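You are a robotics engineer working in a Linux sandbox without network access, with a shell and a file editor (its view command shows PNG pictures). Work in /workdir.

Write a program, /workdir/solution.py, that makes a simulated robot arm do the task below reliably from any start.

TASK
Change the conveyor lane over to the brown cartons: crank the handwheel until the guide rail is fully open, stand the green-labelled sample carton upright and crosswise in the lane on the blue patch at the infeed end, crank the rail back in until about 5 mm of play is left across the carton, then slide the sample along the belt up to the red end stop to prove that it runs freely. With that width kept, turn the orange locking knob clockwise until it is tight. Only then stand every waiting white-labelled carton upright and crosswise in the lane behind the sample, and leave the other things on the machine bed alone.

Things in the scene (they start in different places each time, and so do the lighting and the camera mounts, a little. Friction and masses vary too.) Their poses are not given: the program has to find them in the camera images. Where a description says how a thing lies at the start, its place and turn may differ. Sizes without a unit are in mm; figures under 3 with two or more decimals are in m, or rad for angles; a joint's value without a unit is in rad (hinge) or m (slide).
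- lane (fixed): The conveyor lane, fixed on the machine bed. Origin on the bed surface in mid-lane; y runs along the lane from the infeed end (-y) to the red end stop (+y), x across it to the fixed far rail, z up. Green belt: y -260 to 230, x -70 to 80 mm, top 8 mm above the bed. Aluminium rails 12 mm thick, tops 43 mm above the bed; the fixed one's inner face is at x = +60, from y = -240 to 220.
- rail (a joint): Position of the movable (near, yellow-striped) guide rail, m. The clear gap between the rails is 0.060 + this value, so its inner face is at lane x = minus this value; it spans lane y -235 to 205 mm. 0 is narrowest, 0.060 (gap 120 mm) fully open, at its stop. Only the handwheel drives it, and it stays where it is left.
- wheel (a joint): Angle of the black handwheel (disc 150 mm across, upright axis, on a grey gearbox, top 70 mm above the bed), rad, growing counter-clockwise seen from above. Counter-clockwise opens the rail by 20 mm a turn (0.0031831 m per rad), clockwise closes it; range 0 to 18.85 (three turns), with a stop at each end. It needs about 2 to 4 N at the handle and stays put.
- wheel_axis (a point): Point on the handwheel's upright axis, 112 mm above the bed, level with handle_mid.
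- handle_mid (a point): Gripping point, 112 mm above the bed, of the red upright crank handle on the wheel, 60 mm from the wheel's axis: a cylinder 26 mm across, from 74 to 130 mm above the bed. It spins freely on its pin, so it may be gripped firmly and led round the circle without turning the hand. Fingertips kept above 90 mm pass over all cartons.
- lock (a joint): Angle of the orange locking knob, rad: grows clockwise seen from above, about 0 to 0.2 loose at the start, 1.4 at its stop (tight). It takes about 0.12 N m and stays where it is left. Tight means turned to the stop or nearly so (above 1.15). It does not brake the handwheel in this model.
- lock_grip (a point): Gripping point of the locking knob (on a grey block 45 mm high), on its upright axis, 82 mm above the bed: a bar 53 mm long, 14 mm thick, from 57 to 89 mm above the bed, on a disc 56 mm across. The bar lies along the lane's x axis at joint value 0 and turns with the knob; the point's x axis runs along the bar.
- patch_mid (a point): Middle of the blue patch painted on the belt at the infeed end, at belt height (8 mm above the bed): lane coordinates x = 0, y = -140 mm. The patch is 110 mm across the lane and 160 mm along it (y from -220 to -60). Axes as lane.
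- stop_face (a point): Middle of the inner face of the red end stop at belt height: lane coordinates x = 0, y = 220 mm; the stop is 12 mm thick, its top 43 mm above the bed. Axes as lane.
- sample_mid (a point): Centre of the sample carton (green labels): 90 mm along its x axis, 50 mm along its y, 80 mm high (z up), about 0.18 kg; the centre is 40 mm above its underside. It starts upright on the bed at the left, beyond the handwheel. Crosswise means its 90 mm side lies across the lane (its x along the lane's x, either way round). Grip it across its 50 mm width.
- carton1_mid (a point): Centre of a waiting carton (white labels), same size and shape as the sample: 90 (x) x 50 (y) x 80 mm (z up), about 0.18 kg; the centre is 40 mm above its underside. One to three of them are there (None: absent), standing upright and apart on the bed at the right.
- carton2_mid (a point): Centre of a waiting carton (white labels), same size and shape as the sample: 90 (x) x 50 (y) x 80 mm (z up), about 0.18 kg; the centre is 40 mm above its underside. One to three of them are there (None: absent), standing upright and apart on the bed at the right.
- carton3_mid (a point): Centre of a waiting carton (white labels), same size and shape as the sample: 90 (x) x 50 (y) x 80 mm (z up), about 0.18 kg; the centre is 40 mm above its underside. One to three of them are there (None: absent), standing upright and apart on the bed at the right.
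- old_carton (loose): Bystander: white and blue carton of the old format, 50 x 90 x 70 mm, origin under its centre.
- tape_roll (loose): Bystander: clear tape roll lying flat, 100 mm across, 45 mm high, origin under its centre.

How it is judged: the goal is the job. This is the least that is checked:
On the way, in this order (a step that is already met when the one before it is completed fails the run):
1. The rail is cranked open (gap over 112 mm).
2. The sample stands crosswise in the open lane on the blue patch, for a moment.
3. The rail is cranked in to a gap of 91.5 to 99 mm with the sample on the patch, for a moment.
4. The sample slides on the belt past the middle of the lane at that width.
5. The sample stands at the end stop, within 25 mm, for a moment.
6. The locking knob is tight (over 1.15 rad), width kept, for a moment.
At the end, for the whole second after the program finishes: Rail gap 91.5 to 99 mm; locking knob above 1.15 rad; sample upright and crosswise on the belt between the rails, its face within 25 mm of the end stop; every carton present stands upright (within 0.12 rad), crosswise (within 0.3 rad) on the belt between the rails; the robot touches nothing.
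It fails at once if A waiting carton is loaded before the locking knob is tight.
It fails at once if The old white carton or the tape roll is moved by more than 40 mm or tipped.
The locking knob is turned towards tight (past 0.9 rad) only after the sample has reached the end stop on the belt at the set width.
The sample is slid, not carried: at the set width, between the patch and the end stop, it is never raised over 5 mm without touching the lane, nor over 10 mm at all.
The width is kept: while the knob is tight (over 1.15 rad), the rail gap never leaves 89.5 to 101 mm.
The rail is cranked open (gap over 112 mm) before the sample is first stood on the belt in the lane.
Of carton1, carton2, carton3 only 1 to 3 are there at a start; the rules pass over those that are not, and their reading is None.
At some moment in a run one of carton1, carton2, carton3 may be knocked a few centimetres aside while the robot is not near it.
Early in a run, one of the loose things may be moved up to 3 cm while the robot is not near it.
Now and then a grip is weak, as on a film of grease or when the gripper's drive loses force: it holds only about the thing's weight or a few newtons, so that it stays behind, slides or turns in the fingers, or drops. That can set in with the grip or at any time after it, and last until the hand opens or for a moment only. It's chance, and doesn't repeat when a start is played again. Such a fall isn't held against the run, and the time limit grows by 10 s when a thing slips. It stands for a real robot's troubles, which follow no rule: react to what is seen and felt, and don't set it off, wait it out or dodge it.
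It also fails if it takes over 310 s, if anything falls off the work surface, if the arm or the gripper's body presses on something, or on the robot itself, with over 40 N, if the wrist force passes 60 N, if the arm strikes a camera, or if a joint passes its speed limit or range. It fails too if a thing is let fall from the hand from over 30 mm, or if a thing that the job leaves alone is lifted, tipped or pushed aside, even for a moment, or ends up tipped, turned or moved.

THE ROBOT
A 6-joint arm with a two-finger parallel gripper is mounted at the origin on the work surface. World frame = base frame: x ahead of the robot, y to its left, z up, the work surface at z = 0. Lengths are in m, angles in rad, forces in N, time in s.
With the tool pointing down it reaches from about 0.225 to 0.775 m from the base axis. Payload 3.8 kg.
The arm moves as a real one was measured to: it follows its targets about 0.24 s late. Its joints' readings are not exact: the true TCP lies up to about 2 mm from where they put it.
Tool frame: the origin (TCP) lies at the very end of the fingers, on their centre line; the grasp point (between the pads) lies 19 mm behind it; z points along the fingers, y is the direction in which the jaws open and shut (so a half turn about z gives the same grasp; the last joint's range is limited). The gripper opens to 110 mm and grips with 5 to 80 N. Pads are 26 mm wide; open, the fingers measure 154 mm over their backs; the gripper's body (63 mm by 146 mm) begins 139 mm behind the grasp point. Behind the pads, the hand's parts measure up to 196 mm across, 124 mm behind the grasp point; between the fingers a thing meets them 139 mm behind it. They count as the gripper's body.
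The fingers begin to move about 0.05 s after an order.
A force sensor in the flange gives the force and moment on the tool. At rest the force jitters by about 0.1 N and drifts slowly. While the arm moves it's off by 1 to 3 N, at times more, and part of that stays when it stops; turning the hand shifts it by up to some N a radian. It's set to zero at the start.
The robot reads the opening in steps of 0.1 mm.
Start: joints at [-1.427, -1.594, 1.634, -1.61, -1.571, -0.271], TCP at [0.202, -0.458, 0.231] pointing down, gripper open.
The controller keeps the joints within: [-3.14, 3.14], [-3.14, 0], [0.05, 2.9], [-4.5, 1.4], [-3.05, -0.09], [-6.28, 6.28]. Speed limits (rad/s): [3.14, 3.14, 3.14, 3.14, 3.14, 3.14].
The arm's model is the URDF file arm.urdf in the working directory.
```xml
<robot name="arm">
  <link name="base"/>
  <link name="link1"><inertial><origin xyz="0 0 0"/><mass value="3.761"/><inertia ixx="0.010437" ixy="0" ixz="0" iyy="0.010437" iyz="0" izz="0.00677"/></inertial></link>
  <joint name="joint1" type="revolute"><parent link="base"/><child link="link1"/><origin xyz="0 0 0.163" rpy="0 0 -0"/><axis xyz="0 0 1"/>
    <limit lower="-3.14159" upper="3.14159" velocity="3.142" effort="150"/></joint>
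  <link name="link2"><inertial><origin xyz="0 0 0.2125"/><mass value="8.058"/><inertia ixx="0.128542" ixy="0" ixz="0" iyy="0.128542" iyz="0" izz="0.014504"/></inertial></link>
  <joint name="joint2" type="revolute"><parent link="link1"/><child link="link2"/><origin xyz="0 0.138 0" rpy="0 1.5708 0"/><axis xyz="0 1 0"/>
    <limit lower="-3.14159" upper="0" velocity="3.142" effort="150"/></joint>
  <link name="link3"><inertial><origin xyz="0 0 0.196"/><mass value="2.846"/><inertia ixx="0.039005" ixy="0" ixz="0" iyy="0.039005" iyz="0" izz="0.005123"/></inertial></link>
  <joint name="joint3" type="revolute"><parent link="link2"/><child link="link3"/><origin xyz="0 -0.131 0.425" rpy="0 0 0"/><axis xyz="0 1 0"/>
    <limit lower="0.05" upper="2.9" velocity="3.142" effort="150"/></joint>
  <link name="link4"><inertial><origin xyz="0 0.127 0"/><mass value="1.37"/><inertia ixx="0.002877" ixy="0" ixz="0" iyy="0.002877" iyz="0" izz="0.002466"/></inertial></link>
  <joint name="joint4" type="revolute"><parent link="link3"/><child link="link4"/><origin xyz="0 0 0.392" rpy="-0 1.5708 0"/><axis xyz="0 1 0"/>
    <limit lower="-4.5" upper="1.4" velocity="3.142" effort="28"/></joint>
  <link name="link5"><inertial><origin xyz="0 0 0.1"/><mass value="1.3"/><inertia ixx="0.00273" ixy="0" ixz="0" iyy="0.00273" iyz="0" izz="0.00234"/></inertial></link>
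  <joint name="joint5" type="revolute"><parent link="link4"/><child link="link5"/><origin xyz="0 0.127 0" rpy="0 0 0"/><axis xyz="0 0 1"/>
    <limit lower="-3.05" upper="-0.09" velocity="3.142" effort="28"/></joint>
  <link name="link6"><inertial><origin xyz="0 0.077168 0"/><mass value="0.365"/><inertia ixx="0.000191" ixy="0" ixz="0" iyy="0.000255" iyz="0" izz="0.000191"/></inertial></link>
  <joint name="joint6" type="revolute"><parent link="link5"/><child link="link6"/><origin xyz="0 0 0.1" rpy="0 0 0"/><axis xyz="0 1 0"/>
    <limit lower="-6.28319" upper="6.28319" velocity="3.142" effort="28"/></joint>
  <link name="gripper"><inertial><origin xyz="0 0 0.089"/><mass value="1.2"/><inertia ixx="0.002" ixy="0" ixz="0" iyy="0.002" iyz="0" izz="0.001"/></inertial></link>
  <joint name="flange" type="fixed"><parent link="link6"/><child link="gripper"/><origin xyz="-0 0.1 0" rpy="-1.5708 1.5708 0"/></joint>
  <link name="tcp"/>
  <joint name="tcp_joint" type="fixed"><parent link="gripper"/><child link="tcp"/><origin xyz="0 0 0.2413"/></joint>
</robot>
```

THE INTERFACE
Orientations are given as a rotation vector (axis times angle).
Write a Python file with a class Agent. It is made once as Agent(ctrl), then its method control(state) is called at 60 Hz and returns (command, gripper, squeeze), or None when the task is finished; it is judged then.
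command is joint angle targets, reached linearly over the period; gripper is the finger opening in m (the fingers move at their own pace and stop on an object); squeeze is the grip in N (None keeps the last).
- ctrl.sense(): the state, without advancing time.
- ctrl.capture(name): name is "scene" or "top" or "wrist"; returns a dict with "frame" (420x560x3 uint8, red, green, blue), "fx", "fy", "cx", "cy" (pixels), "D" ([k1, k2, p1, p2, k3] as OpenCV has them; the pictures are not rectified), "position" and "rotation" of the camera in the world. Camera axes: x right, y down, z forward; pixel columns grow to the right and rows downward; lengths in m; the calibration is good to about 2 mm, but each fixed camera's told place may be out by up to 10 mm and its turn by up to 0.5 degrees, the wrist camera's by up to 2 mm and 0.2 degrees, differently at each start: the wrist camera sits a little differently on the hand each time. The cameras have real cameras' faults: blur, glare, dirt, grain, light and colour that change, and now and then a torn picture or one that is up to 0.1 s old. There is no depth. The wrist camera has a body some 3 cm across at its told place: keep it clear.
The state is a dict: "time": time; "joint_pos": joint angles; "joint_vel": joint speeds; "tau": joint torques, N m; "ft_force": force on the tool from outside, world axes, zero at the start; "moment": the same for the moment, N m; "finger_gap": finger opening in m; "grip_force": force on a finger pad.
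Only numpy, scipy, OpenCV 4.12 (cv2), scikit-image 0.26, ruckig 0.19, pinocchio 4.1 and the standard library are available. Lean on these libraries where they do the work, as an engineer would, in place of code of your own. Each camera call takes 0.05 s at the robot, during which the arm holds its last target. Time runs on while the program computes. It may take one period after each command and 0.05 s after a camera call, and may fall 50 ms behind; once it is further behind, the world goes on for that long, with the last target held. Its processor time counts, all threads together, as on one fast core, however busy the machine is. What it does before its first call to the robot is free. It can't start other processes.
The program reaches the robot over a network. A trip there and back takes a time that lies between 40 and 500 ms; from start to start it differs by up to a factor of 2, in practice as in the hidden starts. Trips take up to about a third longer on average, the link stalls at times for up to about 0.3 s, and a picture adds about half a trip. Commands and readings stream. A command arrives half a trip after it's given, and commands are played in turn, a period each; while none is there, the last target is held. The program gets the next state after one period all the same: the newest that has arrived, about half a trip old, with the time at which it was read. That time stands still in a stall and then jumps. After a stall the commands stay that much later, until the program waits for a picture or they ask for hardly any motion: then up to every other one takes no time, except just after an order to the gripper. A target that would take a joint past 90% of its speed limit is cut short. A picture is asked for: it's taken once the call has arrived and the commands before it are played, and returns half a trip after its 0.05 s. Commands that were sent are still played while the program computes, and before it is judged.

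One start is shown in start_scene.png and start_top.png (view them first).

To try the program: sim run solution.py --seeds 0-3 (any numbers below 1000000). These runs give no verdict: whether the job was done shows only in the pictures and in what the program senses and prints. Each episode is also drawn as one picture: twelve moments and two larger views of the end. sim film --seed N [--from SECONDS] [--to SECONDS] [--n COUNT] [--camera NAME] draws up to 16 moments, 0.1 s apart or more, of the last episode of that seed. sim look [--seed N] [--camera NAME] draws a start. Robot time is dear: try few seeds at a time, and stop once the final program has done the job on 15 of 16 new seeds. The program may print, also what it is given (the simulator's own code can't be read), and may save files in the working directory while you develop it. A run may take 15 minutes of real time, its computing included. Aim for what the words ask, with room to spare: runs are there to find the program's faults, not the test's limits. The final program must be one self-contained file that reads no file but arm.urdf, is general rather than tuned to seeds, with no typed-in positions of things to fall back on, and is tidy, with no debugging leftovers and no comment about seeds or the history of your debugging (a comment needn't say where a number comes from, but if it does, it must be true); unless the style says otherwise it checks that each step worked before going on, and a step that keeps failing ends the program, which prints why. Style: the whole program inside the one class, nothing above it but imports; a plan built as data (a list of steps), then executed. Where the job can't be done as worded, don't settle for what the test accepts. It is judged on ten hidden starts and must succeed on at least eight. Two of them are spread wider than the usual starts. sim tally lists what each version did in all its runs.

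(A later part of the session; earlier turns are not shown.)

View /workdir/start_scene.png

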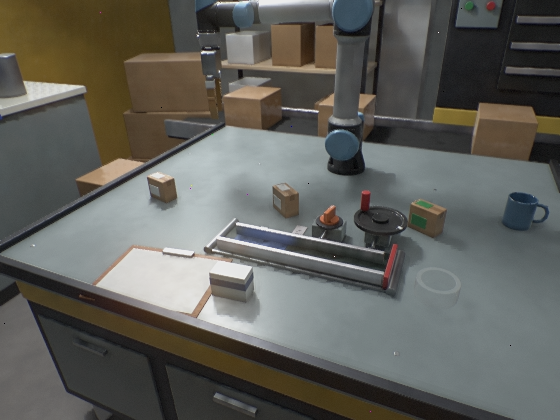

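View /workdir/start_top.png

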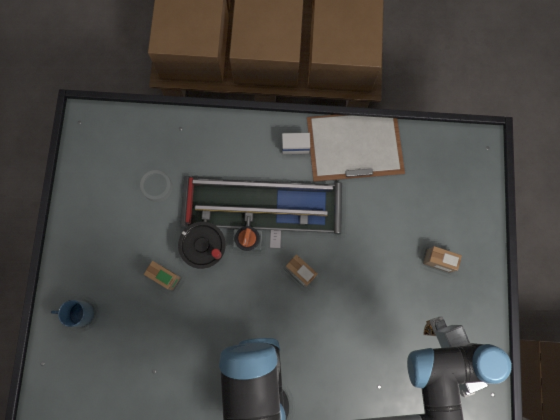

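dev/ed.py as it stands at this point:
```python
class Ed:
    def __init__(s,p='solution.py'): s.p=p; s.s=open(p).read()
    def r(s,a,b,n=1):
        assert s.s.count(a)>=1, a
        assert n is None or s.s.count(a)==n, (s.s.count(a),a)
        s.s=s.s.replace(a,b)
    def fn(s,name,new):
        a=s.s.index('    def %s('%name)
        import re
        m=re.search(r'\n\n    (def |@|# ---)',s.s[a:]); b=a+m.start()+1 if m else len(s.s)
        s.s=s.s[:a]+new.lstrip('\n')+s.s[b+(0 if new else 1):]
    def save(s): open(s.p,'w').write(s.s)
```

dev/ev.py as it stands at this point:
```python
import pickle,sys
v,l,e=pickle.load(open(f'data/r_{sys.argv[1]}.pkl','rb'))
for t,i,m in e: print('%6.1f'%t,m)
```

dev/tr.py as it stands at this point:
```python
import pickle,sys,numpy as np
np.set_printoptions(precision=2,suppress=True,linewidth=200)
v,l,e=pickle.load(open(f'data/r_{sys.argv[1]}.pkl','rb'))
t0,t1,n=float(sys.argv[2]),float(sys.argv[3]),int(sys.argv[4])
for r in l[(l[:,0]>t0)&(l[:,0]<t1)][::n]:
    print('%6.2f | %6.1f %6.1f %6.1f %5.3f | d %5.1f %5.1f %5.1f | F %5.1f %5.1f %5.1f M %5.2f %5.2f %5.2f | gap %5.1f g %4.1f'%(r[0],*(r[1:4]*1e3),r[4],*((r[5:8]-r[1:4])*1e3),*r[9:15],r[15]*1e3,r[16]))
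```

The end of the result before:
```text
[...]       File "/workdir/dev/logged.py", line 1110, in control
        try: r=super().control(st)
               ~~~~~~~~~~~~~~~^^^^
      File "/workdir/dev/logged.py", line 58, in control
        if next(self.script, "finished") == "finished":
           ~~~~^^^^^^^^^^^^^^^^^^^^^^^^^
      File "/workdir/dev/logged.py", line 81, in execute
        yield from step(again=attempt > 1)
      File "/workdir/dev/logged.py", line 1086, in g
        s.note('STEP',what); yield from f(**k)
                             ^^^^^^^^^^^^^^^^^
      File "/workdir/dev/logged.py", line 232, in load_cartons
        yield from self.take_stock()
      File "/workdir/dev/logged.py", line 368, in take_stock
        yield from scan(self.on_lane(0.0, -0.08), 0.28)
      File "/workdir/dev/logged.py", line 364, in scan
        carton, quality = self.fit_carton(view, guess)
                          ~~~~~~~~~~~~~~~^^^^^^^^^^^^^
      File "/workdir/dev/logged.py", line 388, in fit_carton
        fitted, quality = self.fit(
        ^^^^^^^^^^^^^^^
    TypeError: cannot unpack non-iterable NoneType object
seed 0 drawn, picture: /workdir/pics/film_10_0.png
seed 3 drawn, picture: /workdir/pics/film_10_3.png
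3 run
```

```bash
cd /workdir; python - <<'E'
import sys; sys.path.insert(0,'dev')
from ed import *
w=Ed('dev/wrap.txt'); w.r(".round(1)); return r",".round(1))\n        return r"); w.r("s._id='%d'%(_tm.time()*1000%1e9)","s._id=__import__('os').urandom(3).hex()"); w.save()
E
python dev/ev.py 215092057 | cut -c1-200;  python dev/tr.py 215092057 45 51 6; sim film --seed 3 --from 47.5 --to 51 --n 8 --camera wrist
```

```text
   0.0 STEP find the machine
   0.0 fit [0] q=0.79 carton=[ 0.5935 -0.3938  1.1828] base=[0.] glow [0.  0.  0.1 0.  0.  0.  0. ]
   0.0 fit [0] q=0.35 carton=[ 0.7567 -0.1643  4.8662] base=[0.0001] glow [ 0.   0.  -0.1  0.   0.   0.   0. ]
   5.8 fit [2] q=0.93 lane=[0.5867 0.0379 0.0014] rail=[0.0038] glow [ 0.  -0.   0.   0.5  0.6  0.  -0.4]
  14.2 fit [1, 2, 3, 4, 5] q=0.86 lane=[0.5859 0.038  0.0098] rail=[0.0029] wheel=[0.4401 0.2066] knob=[0.4711 0.067 ] crank=[1.028] mount=[-0.0001  0.0012  0.0033  0.0034  0.0024 -0.007 ] glow [ 0.  
  14.2 STEP crank the rail fully open
  39.3 fit [6] q=0.83 wheel=[0.44   0.2069] crank=[0.0146] glow [ 0.  -0.9  0.  -0.9  0.   0.   0. ]
  41.5 fit [7] q=0.99 lane=[0.586  0.0381 0.0095] rail=[0.0592] glow [ 0.   0.   0.   0.   0.   0.  -0.8]
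  41.5 STEP stand the sample on the blue patch
  44.3 fit [8] q=1.00 carton=[0.5363 0.4007 1.8396] base=[-0.0008] glow [-0.   0.  -0.1  0.   0.   0.   0. ]
  44.3 grip (0.05, 0, 0.068)
  48.6 route ([array([0.5918, 0.3631, 3.1514]), array([ 0.5963, -0.1019,  3.1514])], 0.059)
  49.8 FAIL the carton slipped out of the fingers
  51.3 STEP stand the sample on the blue patch
  52.6 fit [9] q=1.00 carton=[0.5361 0.4006 1.8478] base=[-0.0008] glow [ 0.   0.  -0.1  0.   0.   0.   0. ]
  52.6 grip (0.05, 0, 0.068)
  57.0 route ([array([0.5918, 0.3631, 3.1514]), array([ 0.5963, -0.1019,  3.1514])], 0.059)
  58.4 fit [10] q=0.98 carton=[0.5353 0.4014 1.8494] base=[0.0561] pitch=[0.0092] glow [ 0.   0.  -0.2  0.   0.   0.   0. ]
  58.4 carried [0.5815 2.9298 9.2379]
  63.8 fit [11] q=0.92 carton=[ 0.5956 -0.1022  3.1503] base=[0.0572] pitch=[0.0112] glow [-0.   0.  -0.2  0.   0.   0.   0. ]
  63.8 carried [ 0.2136  1.8161 11.2423]
  63.8 fit [11] q=0.80 lane=[0.5865 0.0382 0.0092] glow [-0.   0.   0.   0.   0.   0.  -0.7]
  70.7 fit [12] q=1.00 carton=[ 0.596  -0.1024  3.1523] base=[0.008] glow [0.  0.  0.1 0.  0.  0.  0. ]
  70.7 STEP crank the rail in to 5 mm of play
  86.0 fit [13] q=0.87 wheel=[0.4401 0.207 ] crank=[-1.4938] glow [ 0.  -0.9  0.  -1.   0.   0.   0. ]
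  88.2 fit [14] q=0.91 lane=[0.5859 0.038  0.0096] rail=[0.0347] glow [ 0.   0.   0.   0.   0.   0.  -0.7]
  88.2 STEP slide the sample to the end stop
  90.5 fit [15] q=0.97 carton=[ 0.5973 -0.1023  3.1536] base=[0.0079] glow [0.  0.  0.1 0.  0.  0.  0. ]
 109.9 fit [16] q=0.99 carton=[0.5942 0.2335 3.158 ] base=[0.0083] glow [0.  0.  0.2 0.  0.  0.  0. ]
 109.9 STEP tighten the locking knob
 112.2 fit [17] q=0.88 knob=[0.4711 0.0667] glow [ 0.   0.  -0.2  0.   0.   0.   0. ]
 112.2 lock 17 0.05999999999999989
 124.2 fit [18] q=0.90 knob=[0.4716 0.0673] glow [0.  0.  0.2 0.  0.  0.  0. ]
 124.2 lock 18 1.3599999999999992
 124.2 STEP load the waiting cartons
 126.9 fit [19] q=0.34 carton=[0.597  0.1949 3.2813] base=[0.0079] glow [0. 0. 0. 0. 0. 0. 0.]
 126.9 fit [19] q=0.31 carton=[ 0.5589 -0.3433  1.5465] base=[0.] glow [ 0.   0.  -0.3  0.   0.   0.   0. ]
 45.01 |  506.5  464.5  155.0 1.833 | d   5.6 -12.1   0.0 | F   0.1  -0.2   0.0 M  0.03 -0.00  0.01 | gap  77.4 g  0.0
 45.11 |  506.9  463.6  155.0 1.833 | d  12.4 -26.5   0.0 | F   0.2  -0.0  -0.7 M  0.09  0.02 -0.01 | gap  69.2 g  0.0
 45.21 |  508.9  459.3  155.0 1.834 | d  18.2 -39.0   0.0 | F   0.3   0.4  -0.4 M  0.12  0.05 -0.00 | gap  68.1 g  0.0
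 45.31 |  513.2  450.3  155.0 1.835 | d  20.0 -43.0   0.0 | F   0.4  -0.2   1.0 M  0.09  0.03 -0.01 | gap  68.0 g  0.0
 45.41 |  519.3  437.6  155.0 1.836 | d  16.6 -36.0   0.0 | F   0.2   0.2   0.2 M -0.01 -0.02 -0.01 | gap  68.0 g  0.0
 45.51 |  525.7  424.1  155.0 1.837 | d  10.6 -23.3  -0.0 | F  -0.3   0.4   0.3 M -0.10 -0.06 -0.00 | gap  68.0 g  0.0
 45.61 |  530.8  413.3  155.0 1.838 | d   5.6 -12.5  -0.0 | F  -0.1  -0.5   0.1 M -0.11 -0.08 -0.01 | gap  68.0 g  0.0
 45.71 |  533.7  406.8  155.0 1.839 | d   2.6  -6.0  -0.0 | F   0.2  -0.9   0.3 M -0.10 -0.03 -0.01 | gap  68.0 g  0.0
 45.81 |  535.2  403.5  155.0 1.839 | d   1.2  -2.7  -0.0 | F   0.7  -0.1   0.2 M -0.05 -0.03  0.01 | gap  68.0 g  0.0
 45.91 |  535.8  402.0  155.0 1.839 | d   0.5  -1.2  -0.0 | F   0.0  -0.2   0.0 M -0.02 -0.01  0.00 | gap  68.0 g  0.0
 46.01 |  536.1  401.3  155.0 1.839 | d   0.2  -0.5  -0.0 | F   0.2  -0.2  -0.1 M -0.02 -0.01  0.00 | gap  68.0 g  0.0
 46.11 |  536.2  401.0  155.0 1.840 | d   0.1  -0.2  -0.1 | F   0.2  -0.0  -0.5 M -0.02 -0.01  0.00 | gap  68.0 g  0.0
 46.21 |  536.3  400.8  155.0 1.840 | d   0.0  -0.1  -3.0 | F   0.0  -0.3  -0.4 M -0.01 -0.01 -0.00 | gap  68.0 g  0.0
 46.31 |  536.3  400.8  154.9 1.840 | d   0.0  -0.0 -13.4 | F   0.1  -0.2  -0.4 M -0.01 -0.01  0.00 | gap  68.0 g  0.0
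 46.41 |  536.4  400.8  153.9 1.840 | d  -0.1  -0.1 -29.0 | F   0.3  -0.1   0.6 M -0.00 -0.01  0.00 | gap  68.0 g  0.0
 46.51 |  536.5  400.8  149.2 1.840 | d  -0.2  -0.1 -42.0 | F  -0.3  -0.6   0.6 M -0.02 -0.01  0.00 | gap  68.0 g  0.0
 46.61 |  536.6  400.9  139.4 1.840 | d  -0.3  -0.2 -45.5 | F   0.4  -0.4   0.5 M -0.02 -0.01 -0.01 | gap  68.0 g  0.0
 46.71 |  536.7  400.9  125.6 1.840 | d  -0.4  -0.2 -37.0 | F  -0.4  -0.3  -0.5 M -0.01 -0.03 -0.01 | gap  68.0 g  0.0
 46.81 |  536.6  400.9  111.2 1.840 | d  -0.3  -0.1 -23.2 | F   0.3   0.3   0.4 M  0.00 -0.01 -0.00 | gap  68.0 g  0.0
 46.91 |  536.4  400.8  100.1 1.840 | d  -0.1  -0.0 -13.0 | F   0.5   0.0  -1.2 M -0.01 -0.02  0.01 | gap  68.0 g  0.0
 47.01 |  536.3  400.7   93.7 1.840 | d  -0.0   0.0 -11.4 | F  -0.1  -0.1  -0.4 M  0.01 -0.02 -0.01 | gap  68.0 g  0.0
 47.11 |  536.4  400.8   90.3 1.840 | d  -0.0  -0.0 -13.9 | F   0.1  -0.4  -0.5 M -0.01 -0.01 -0.00 | gap  68.0 g  0.0
 47.21 |  536.4  400.8   86.9 1.840 | d  -0.1  -0.0 -16.5 | F   0.8  -0.6   0.3 M -0.01 -0.00 -0.00 | gap  68.0 g  0.0
 47.31 |  536.4  400.8   82.3 1.840 | d  -0.0  -0.0 -18.0 | F  -0.7  -0.5   0.0 M -0.02 -0.01 -0.00 | gap  68.0 g  0.0
 47.41 |  536.4  400.8   77.1 1.840 | d  -0.1  -0.0 -18.7 | F   0.4   0.6   0.0 M -0.01 -0.01 -0.00 | gap  68.0 g  0.0
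 47.51 |  536.4  400.8   71.4 1.840 | d  -0.1  -0.0 -18.8 | F   0.5   0.1  -0.1 M -0.01 -0.02 -0.01 | gap  68.0 g  0.0
 47.61 |  536.4  400.8   65.5 1.840 | d  -0.1  -0.0 -15.5 | F  -0.3  -0.8   0.2 M -0.00 -0.01 -0.00 | gap  68.0 g  0.0
 47.71 |  536.4  400.8   59.7 1.840 | d  -0.0  -0.0  -9.7 | F   0.5   0.5   0.5 M -0.01 -0.01 -0.01 | gap  68.0 g  0.0
 47.81 |  536.3  400.7   55.1 1.840 | d  -0.0   0.0  -5.1 | F   0.1  -0.4  -0.5 M -0.01 -0.02  0.00 | gap  68.0 g  0.0
 47.91 |  536.3  400.7   52.4 1.840 | d   0.0   0.0  -2.4 | F   0.7  -0.1  -0.1 M -0.02 -0.01 -0.01 | gap  68.0 g  0.0
 48.01 |  536.3  400.7   51.1 1.840 | d   0.0   0.0  -1.1 | F   0.0  -0.1  -0.3 M -0.00 -0.02 -0.02 | gap  68.0 g  0.0
 48.10 |  536.3  400.7   50.5 1.840 | d   0.0   0.0  -0.5 | F   0.0  -0.4  -0.1 M -0.01 -0.02 -0.00 | gap  68.0 g  0.0
 48.21 |  536.3  400.7   50.2 1.840 | d   0.0   0.0  -0.2 | F   0.8  -0.2  -0.2 M -0.01  0.00  0.01 | gap  51.0 g  0.0
 48.31 |  536.3  400.7   50.1 1.840 | d  -0.0  -0.0  -0.1 | F  -0.2  -0.6   1.0 M -0.09  0.16 -0.00 | gap  49.2 g 15.0
 48.41 |  536.3  400.8   50.1 1.840 | d  -0.0  -0.0  -0.1 | F  -0.2  -0.5   1.2 M -0.08  0.15 -0.02 | gap  49.2 g 15.0
 48.51 |  536.3  400.8   50.1 1.840 | d  -0.0  -0.0  -0.1 | F  -0.4  -0.6   1.2 M -0.11  0.18 -0.02 | gap  49.2 g 15.0
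 48.61 |  536.3  400.8   50.1 1.840 | d  -0.0  -0.0  -0.1 | F  -0.1  -0.2   1.1 M -0.11  0.18 -0.03 | gap  49.2 g 15.0
 48.71 |  536.3  400.8   50.1 1.840 | d  -0.0  -0.0   0.8 | F  -0.4  -0.6   1.5 M -0.10  0.20 -0.02 | gap  49.2 g 15.0
 48.81 |  536.3  400.8   50.1 1.840 | d  -0.0  -0.0   7.0 | F  -0.3  -0.5   1.0 M -0.08  0.14 -0.02 | gap  49.2 g 15.0
 48.91 |  536.2  400.7   50.3 1.840 | d   0.1   0.0  20.5 | F   0.6  -0.2  -2.4 M  0.01 -0.05 -0.01 | gap  49.2 g 15.0
 49.01 |  536.1  400.6   52.7 1.840 | d   0.2   0.1  34.7 | F   0.2  -0.8  -3.1 M  0.00 -0.08 -0.01 | gap  49.1 g 15.0
 49.11 |  536.1  400.6   59.6 1.840 | d   0.2   0.1  41.6 | F  -0.3  -0.3  -3.7 M -0.04  0.04 -0.01 | gap  48.7 g 15.0
 49.21 |  536.2  400.7   71.1 1.840 | d   0.1   0.0  36.9 | F   1.0  -0.9  -2.6 M -0.03  0.04  0.00 | gap  47.5 g 15.0
 49.31 |  536.5  400.8   84.4 1.840 | d  -0.1  -0.1  -4.5 | F   0.4  -0.0   1.2 M -0.00 -0.01 -0.00 | gap  15.2 g  0.0
 49.41 |  536.7  400.9   95.6 1.840 | d  -0.3  -0.2 -15.7 | F   1.0   0.3   4.0 M -0.02  0.02 -0.00 | gap   1.9 g  0.0
 49.51 |  537.0  401.1   94.7 1.840 | d  -0.6  -0.3 -14.7 | F  -0.2   0.4   0.1 M -0.01 -0.01  0.00 | gap   0.4 g  0.0
 49.61 |  536.5  400.8   87.3 1.840 | d  -0.1  -0.0  -7.4 | F   0.1  -0.3   0.3 M -0.01 -0.02 -0.00 | gap   0.4 g  0.0
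 49.71 |  536.4  400.8   83.5 1.840 | d  -0.0  -0.0  -3.5 | F   0.3  -0.3  -0.3 M  0.00 -0.02  0.00 | gap   0.4 g  0.0
 49.81 |  536.4  400.8   81.5 1.840 | d  -0.0  -0.0   0.5 | F   0.3  -0.8  -0.3 M -0.02 -0.03  0.00 | gap   0.4 g  0.0
 49.90 |  536.4  400.8   80.7 1.840 | d  -0.0  -0.0   1.3 | F  -0.0  -0.6   1.7 M -0.02 -0.01 -0.01 | gap   2.1 g  1.0
 50.01 |  536.4  400.8   81.0 1.840 | d  -0.1  -0.0   1.0 | F   0.2  -0.5  -0.1 M -0.02  0.00  0.01 | gap  31.8 g  0.1
 50.11 |  536.4  400.8   81.5 1.840 | d  -0.0  -0.0   0.6 | F  -0.1  -0.6  -0.1 M -0.02 -0.02 -0.00 | gap  38.9 g  0.0
 50.21 |  536.4  400.8   81.7 1.840 | d  -0.0  -0.0   0.8 | F   0.0  -0.4  -0.0 M -0.01 -0.02 -0.01 | gap  39.9 g  0.0
 50.31 |  536.4  400.8   81.9 1.840 | d  -0.0  -0.0   5.7 | F   0.4  -0.3  -0.1 M -0.01 -0.02 -0.00 | gap  40.0 g  0.0
 50.41 |  536.3  400.7   82.2 1.840 | d   0.1   0.0  18.6 | F   0.3  -0.6  -0.2 M  0.00 -0.03 -0.00 | gap  40.0 g  0.0
 50.51 |  536.3  400.7   84.1 1.840 | d   0.1   0.1  35.0 | F   0.2  -0.4  -1.4 M -0.02 -0.01 -0.01 | gap  40.0 g  0.0
 50.61 |  536.2  400.7   90.5 1.840 | d   0.1   0.1  46.8 | F  -0.1   0.1  -0.9 M  0.00 -0.01 -0.01 | gap  40.0 g  0.0
 50.71 |  536.4  400.8  102.2 1.840 | d  -0.0  -0.0  47.8 | F   0.4  -0.9  -0.7 M -0.01 -0.02  0.01 | gap  40.0 g  0.0
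 50.81 |  536.7  400.9  117.4 1.840 | d  -0.3  -0.1  37.2 | F   0.4   0.1   0.0 M -0.01 -0.01  0.01 | gap  40.0 g  0.0
 50.91 |  536.8  401.0  131.2 1.840 | d  -0.5  -0.2  23.8 | F  -0.9   0.1  -0.1 M -0.01 -0.01 -0.00 | gap  40.0 g  0.0
picture: /workdir/pics/part_0_3.png
```

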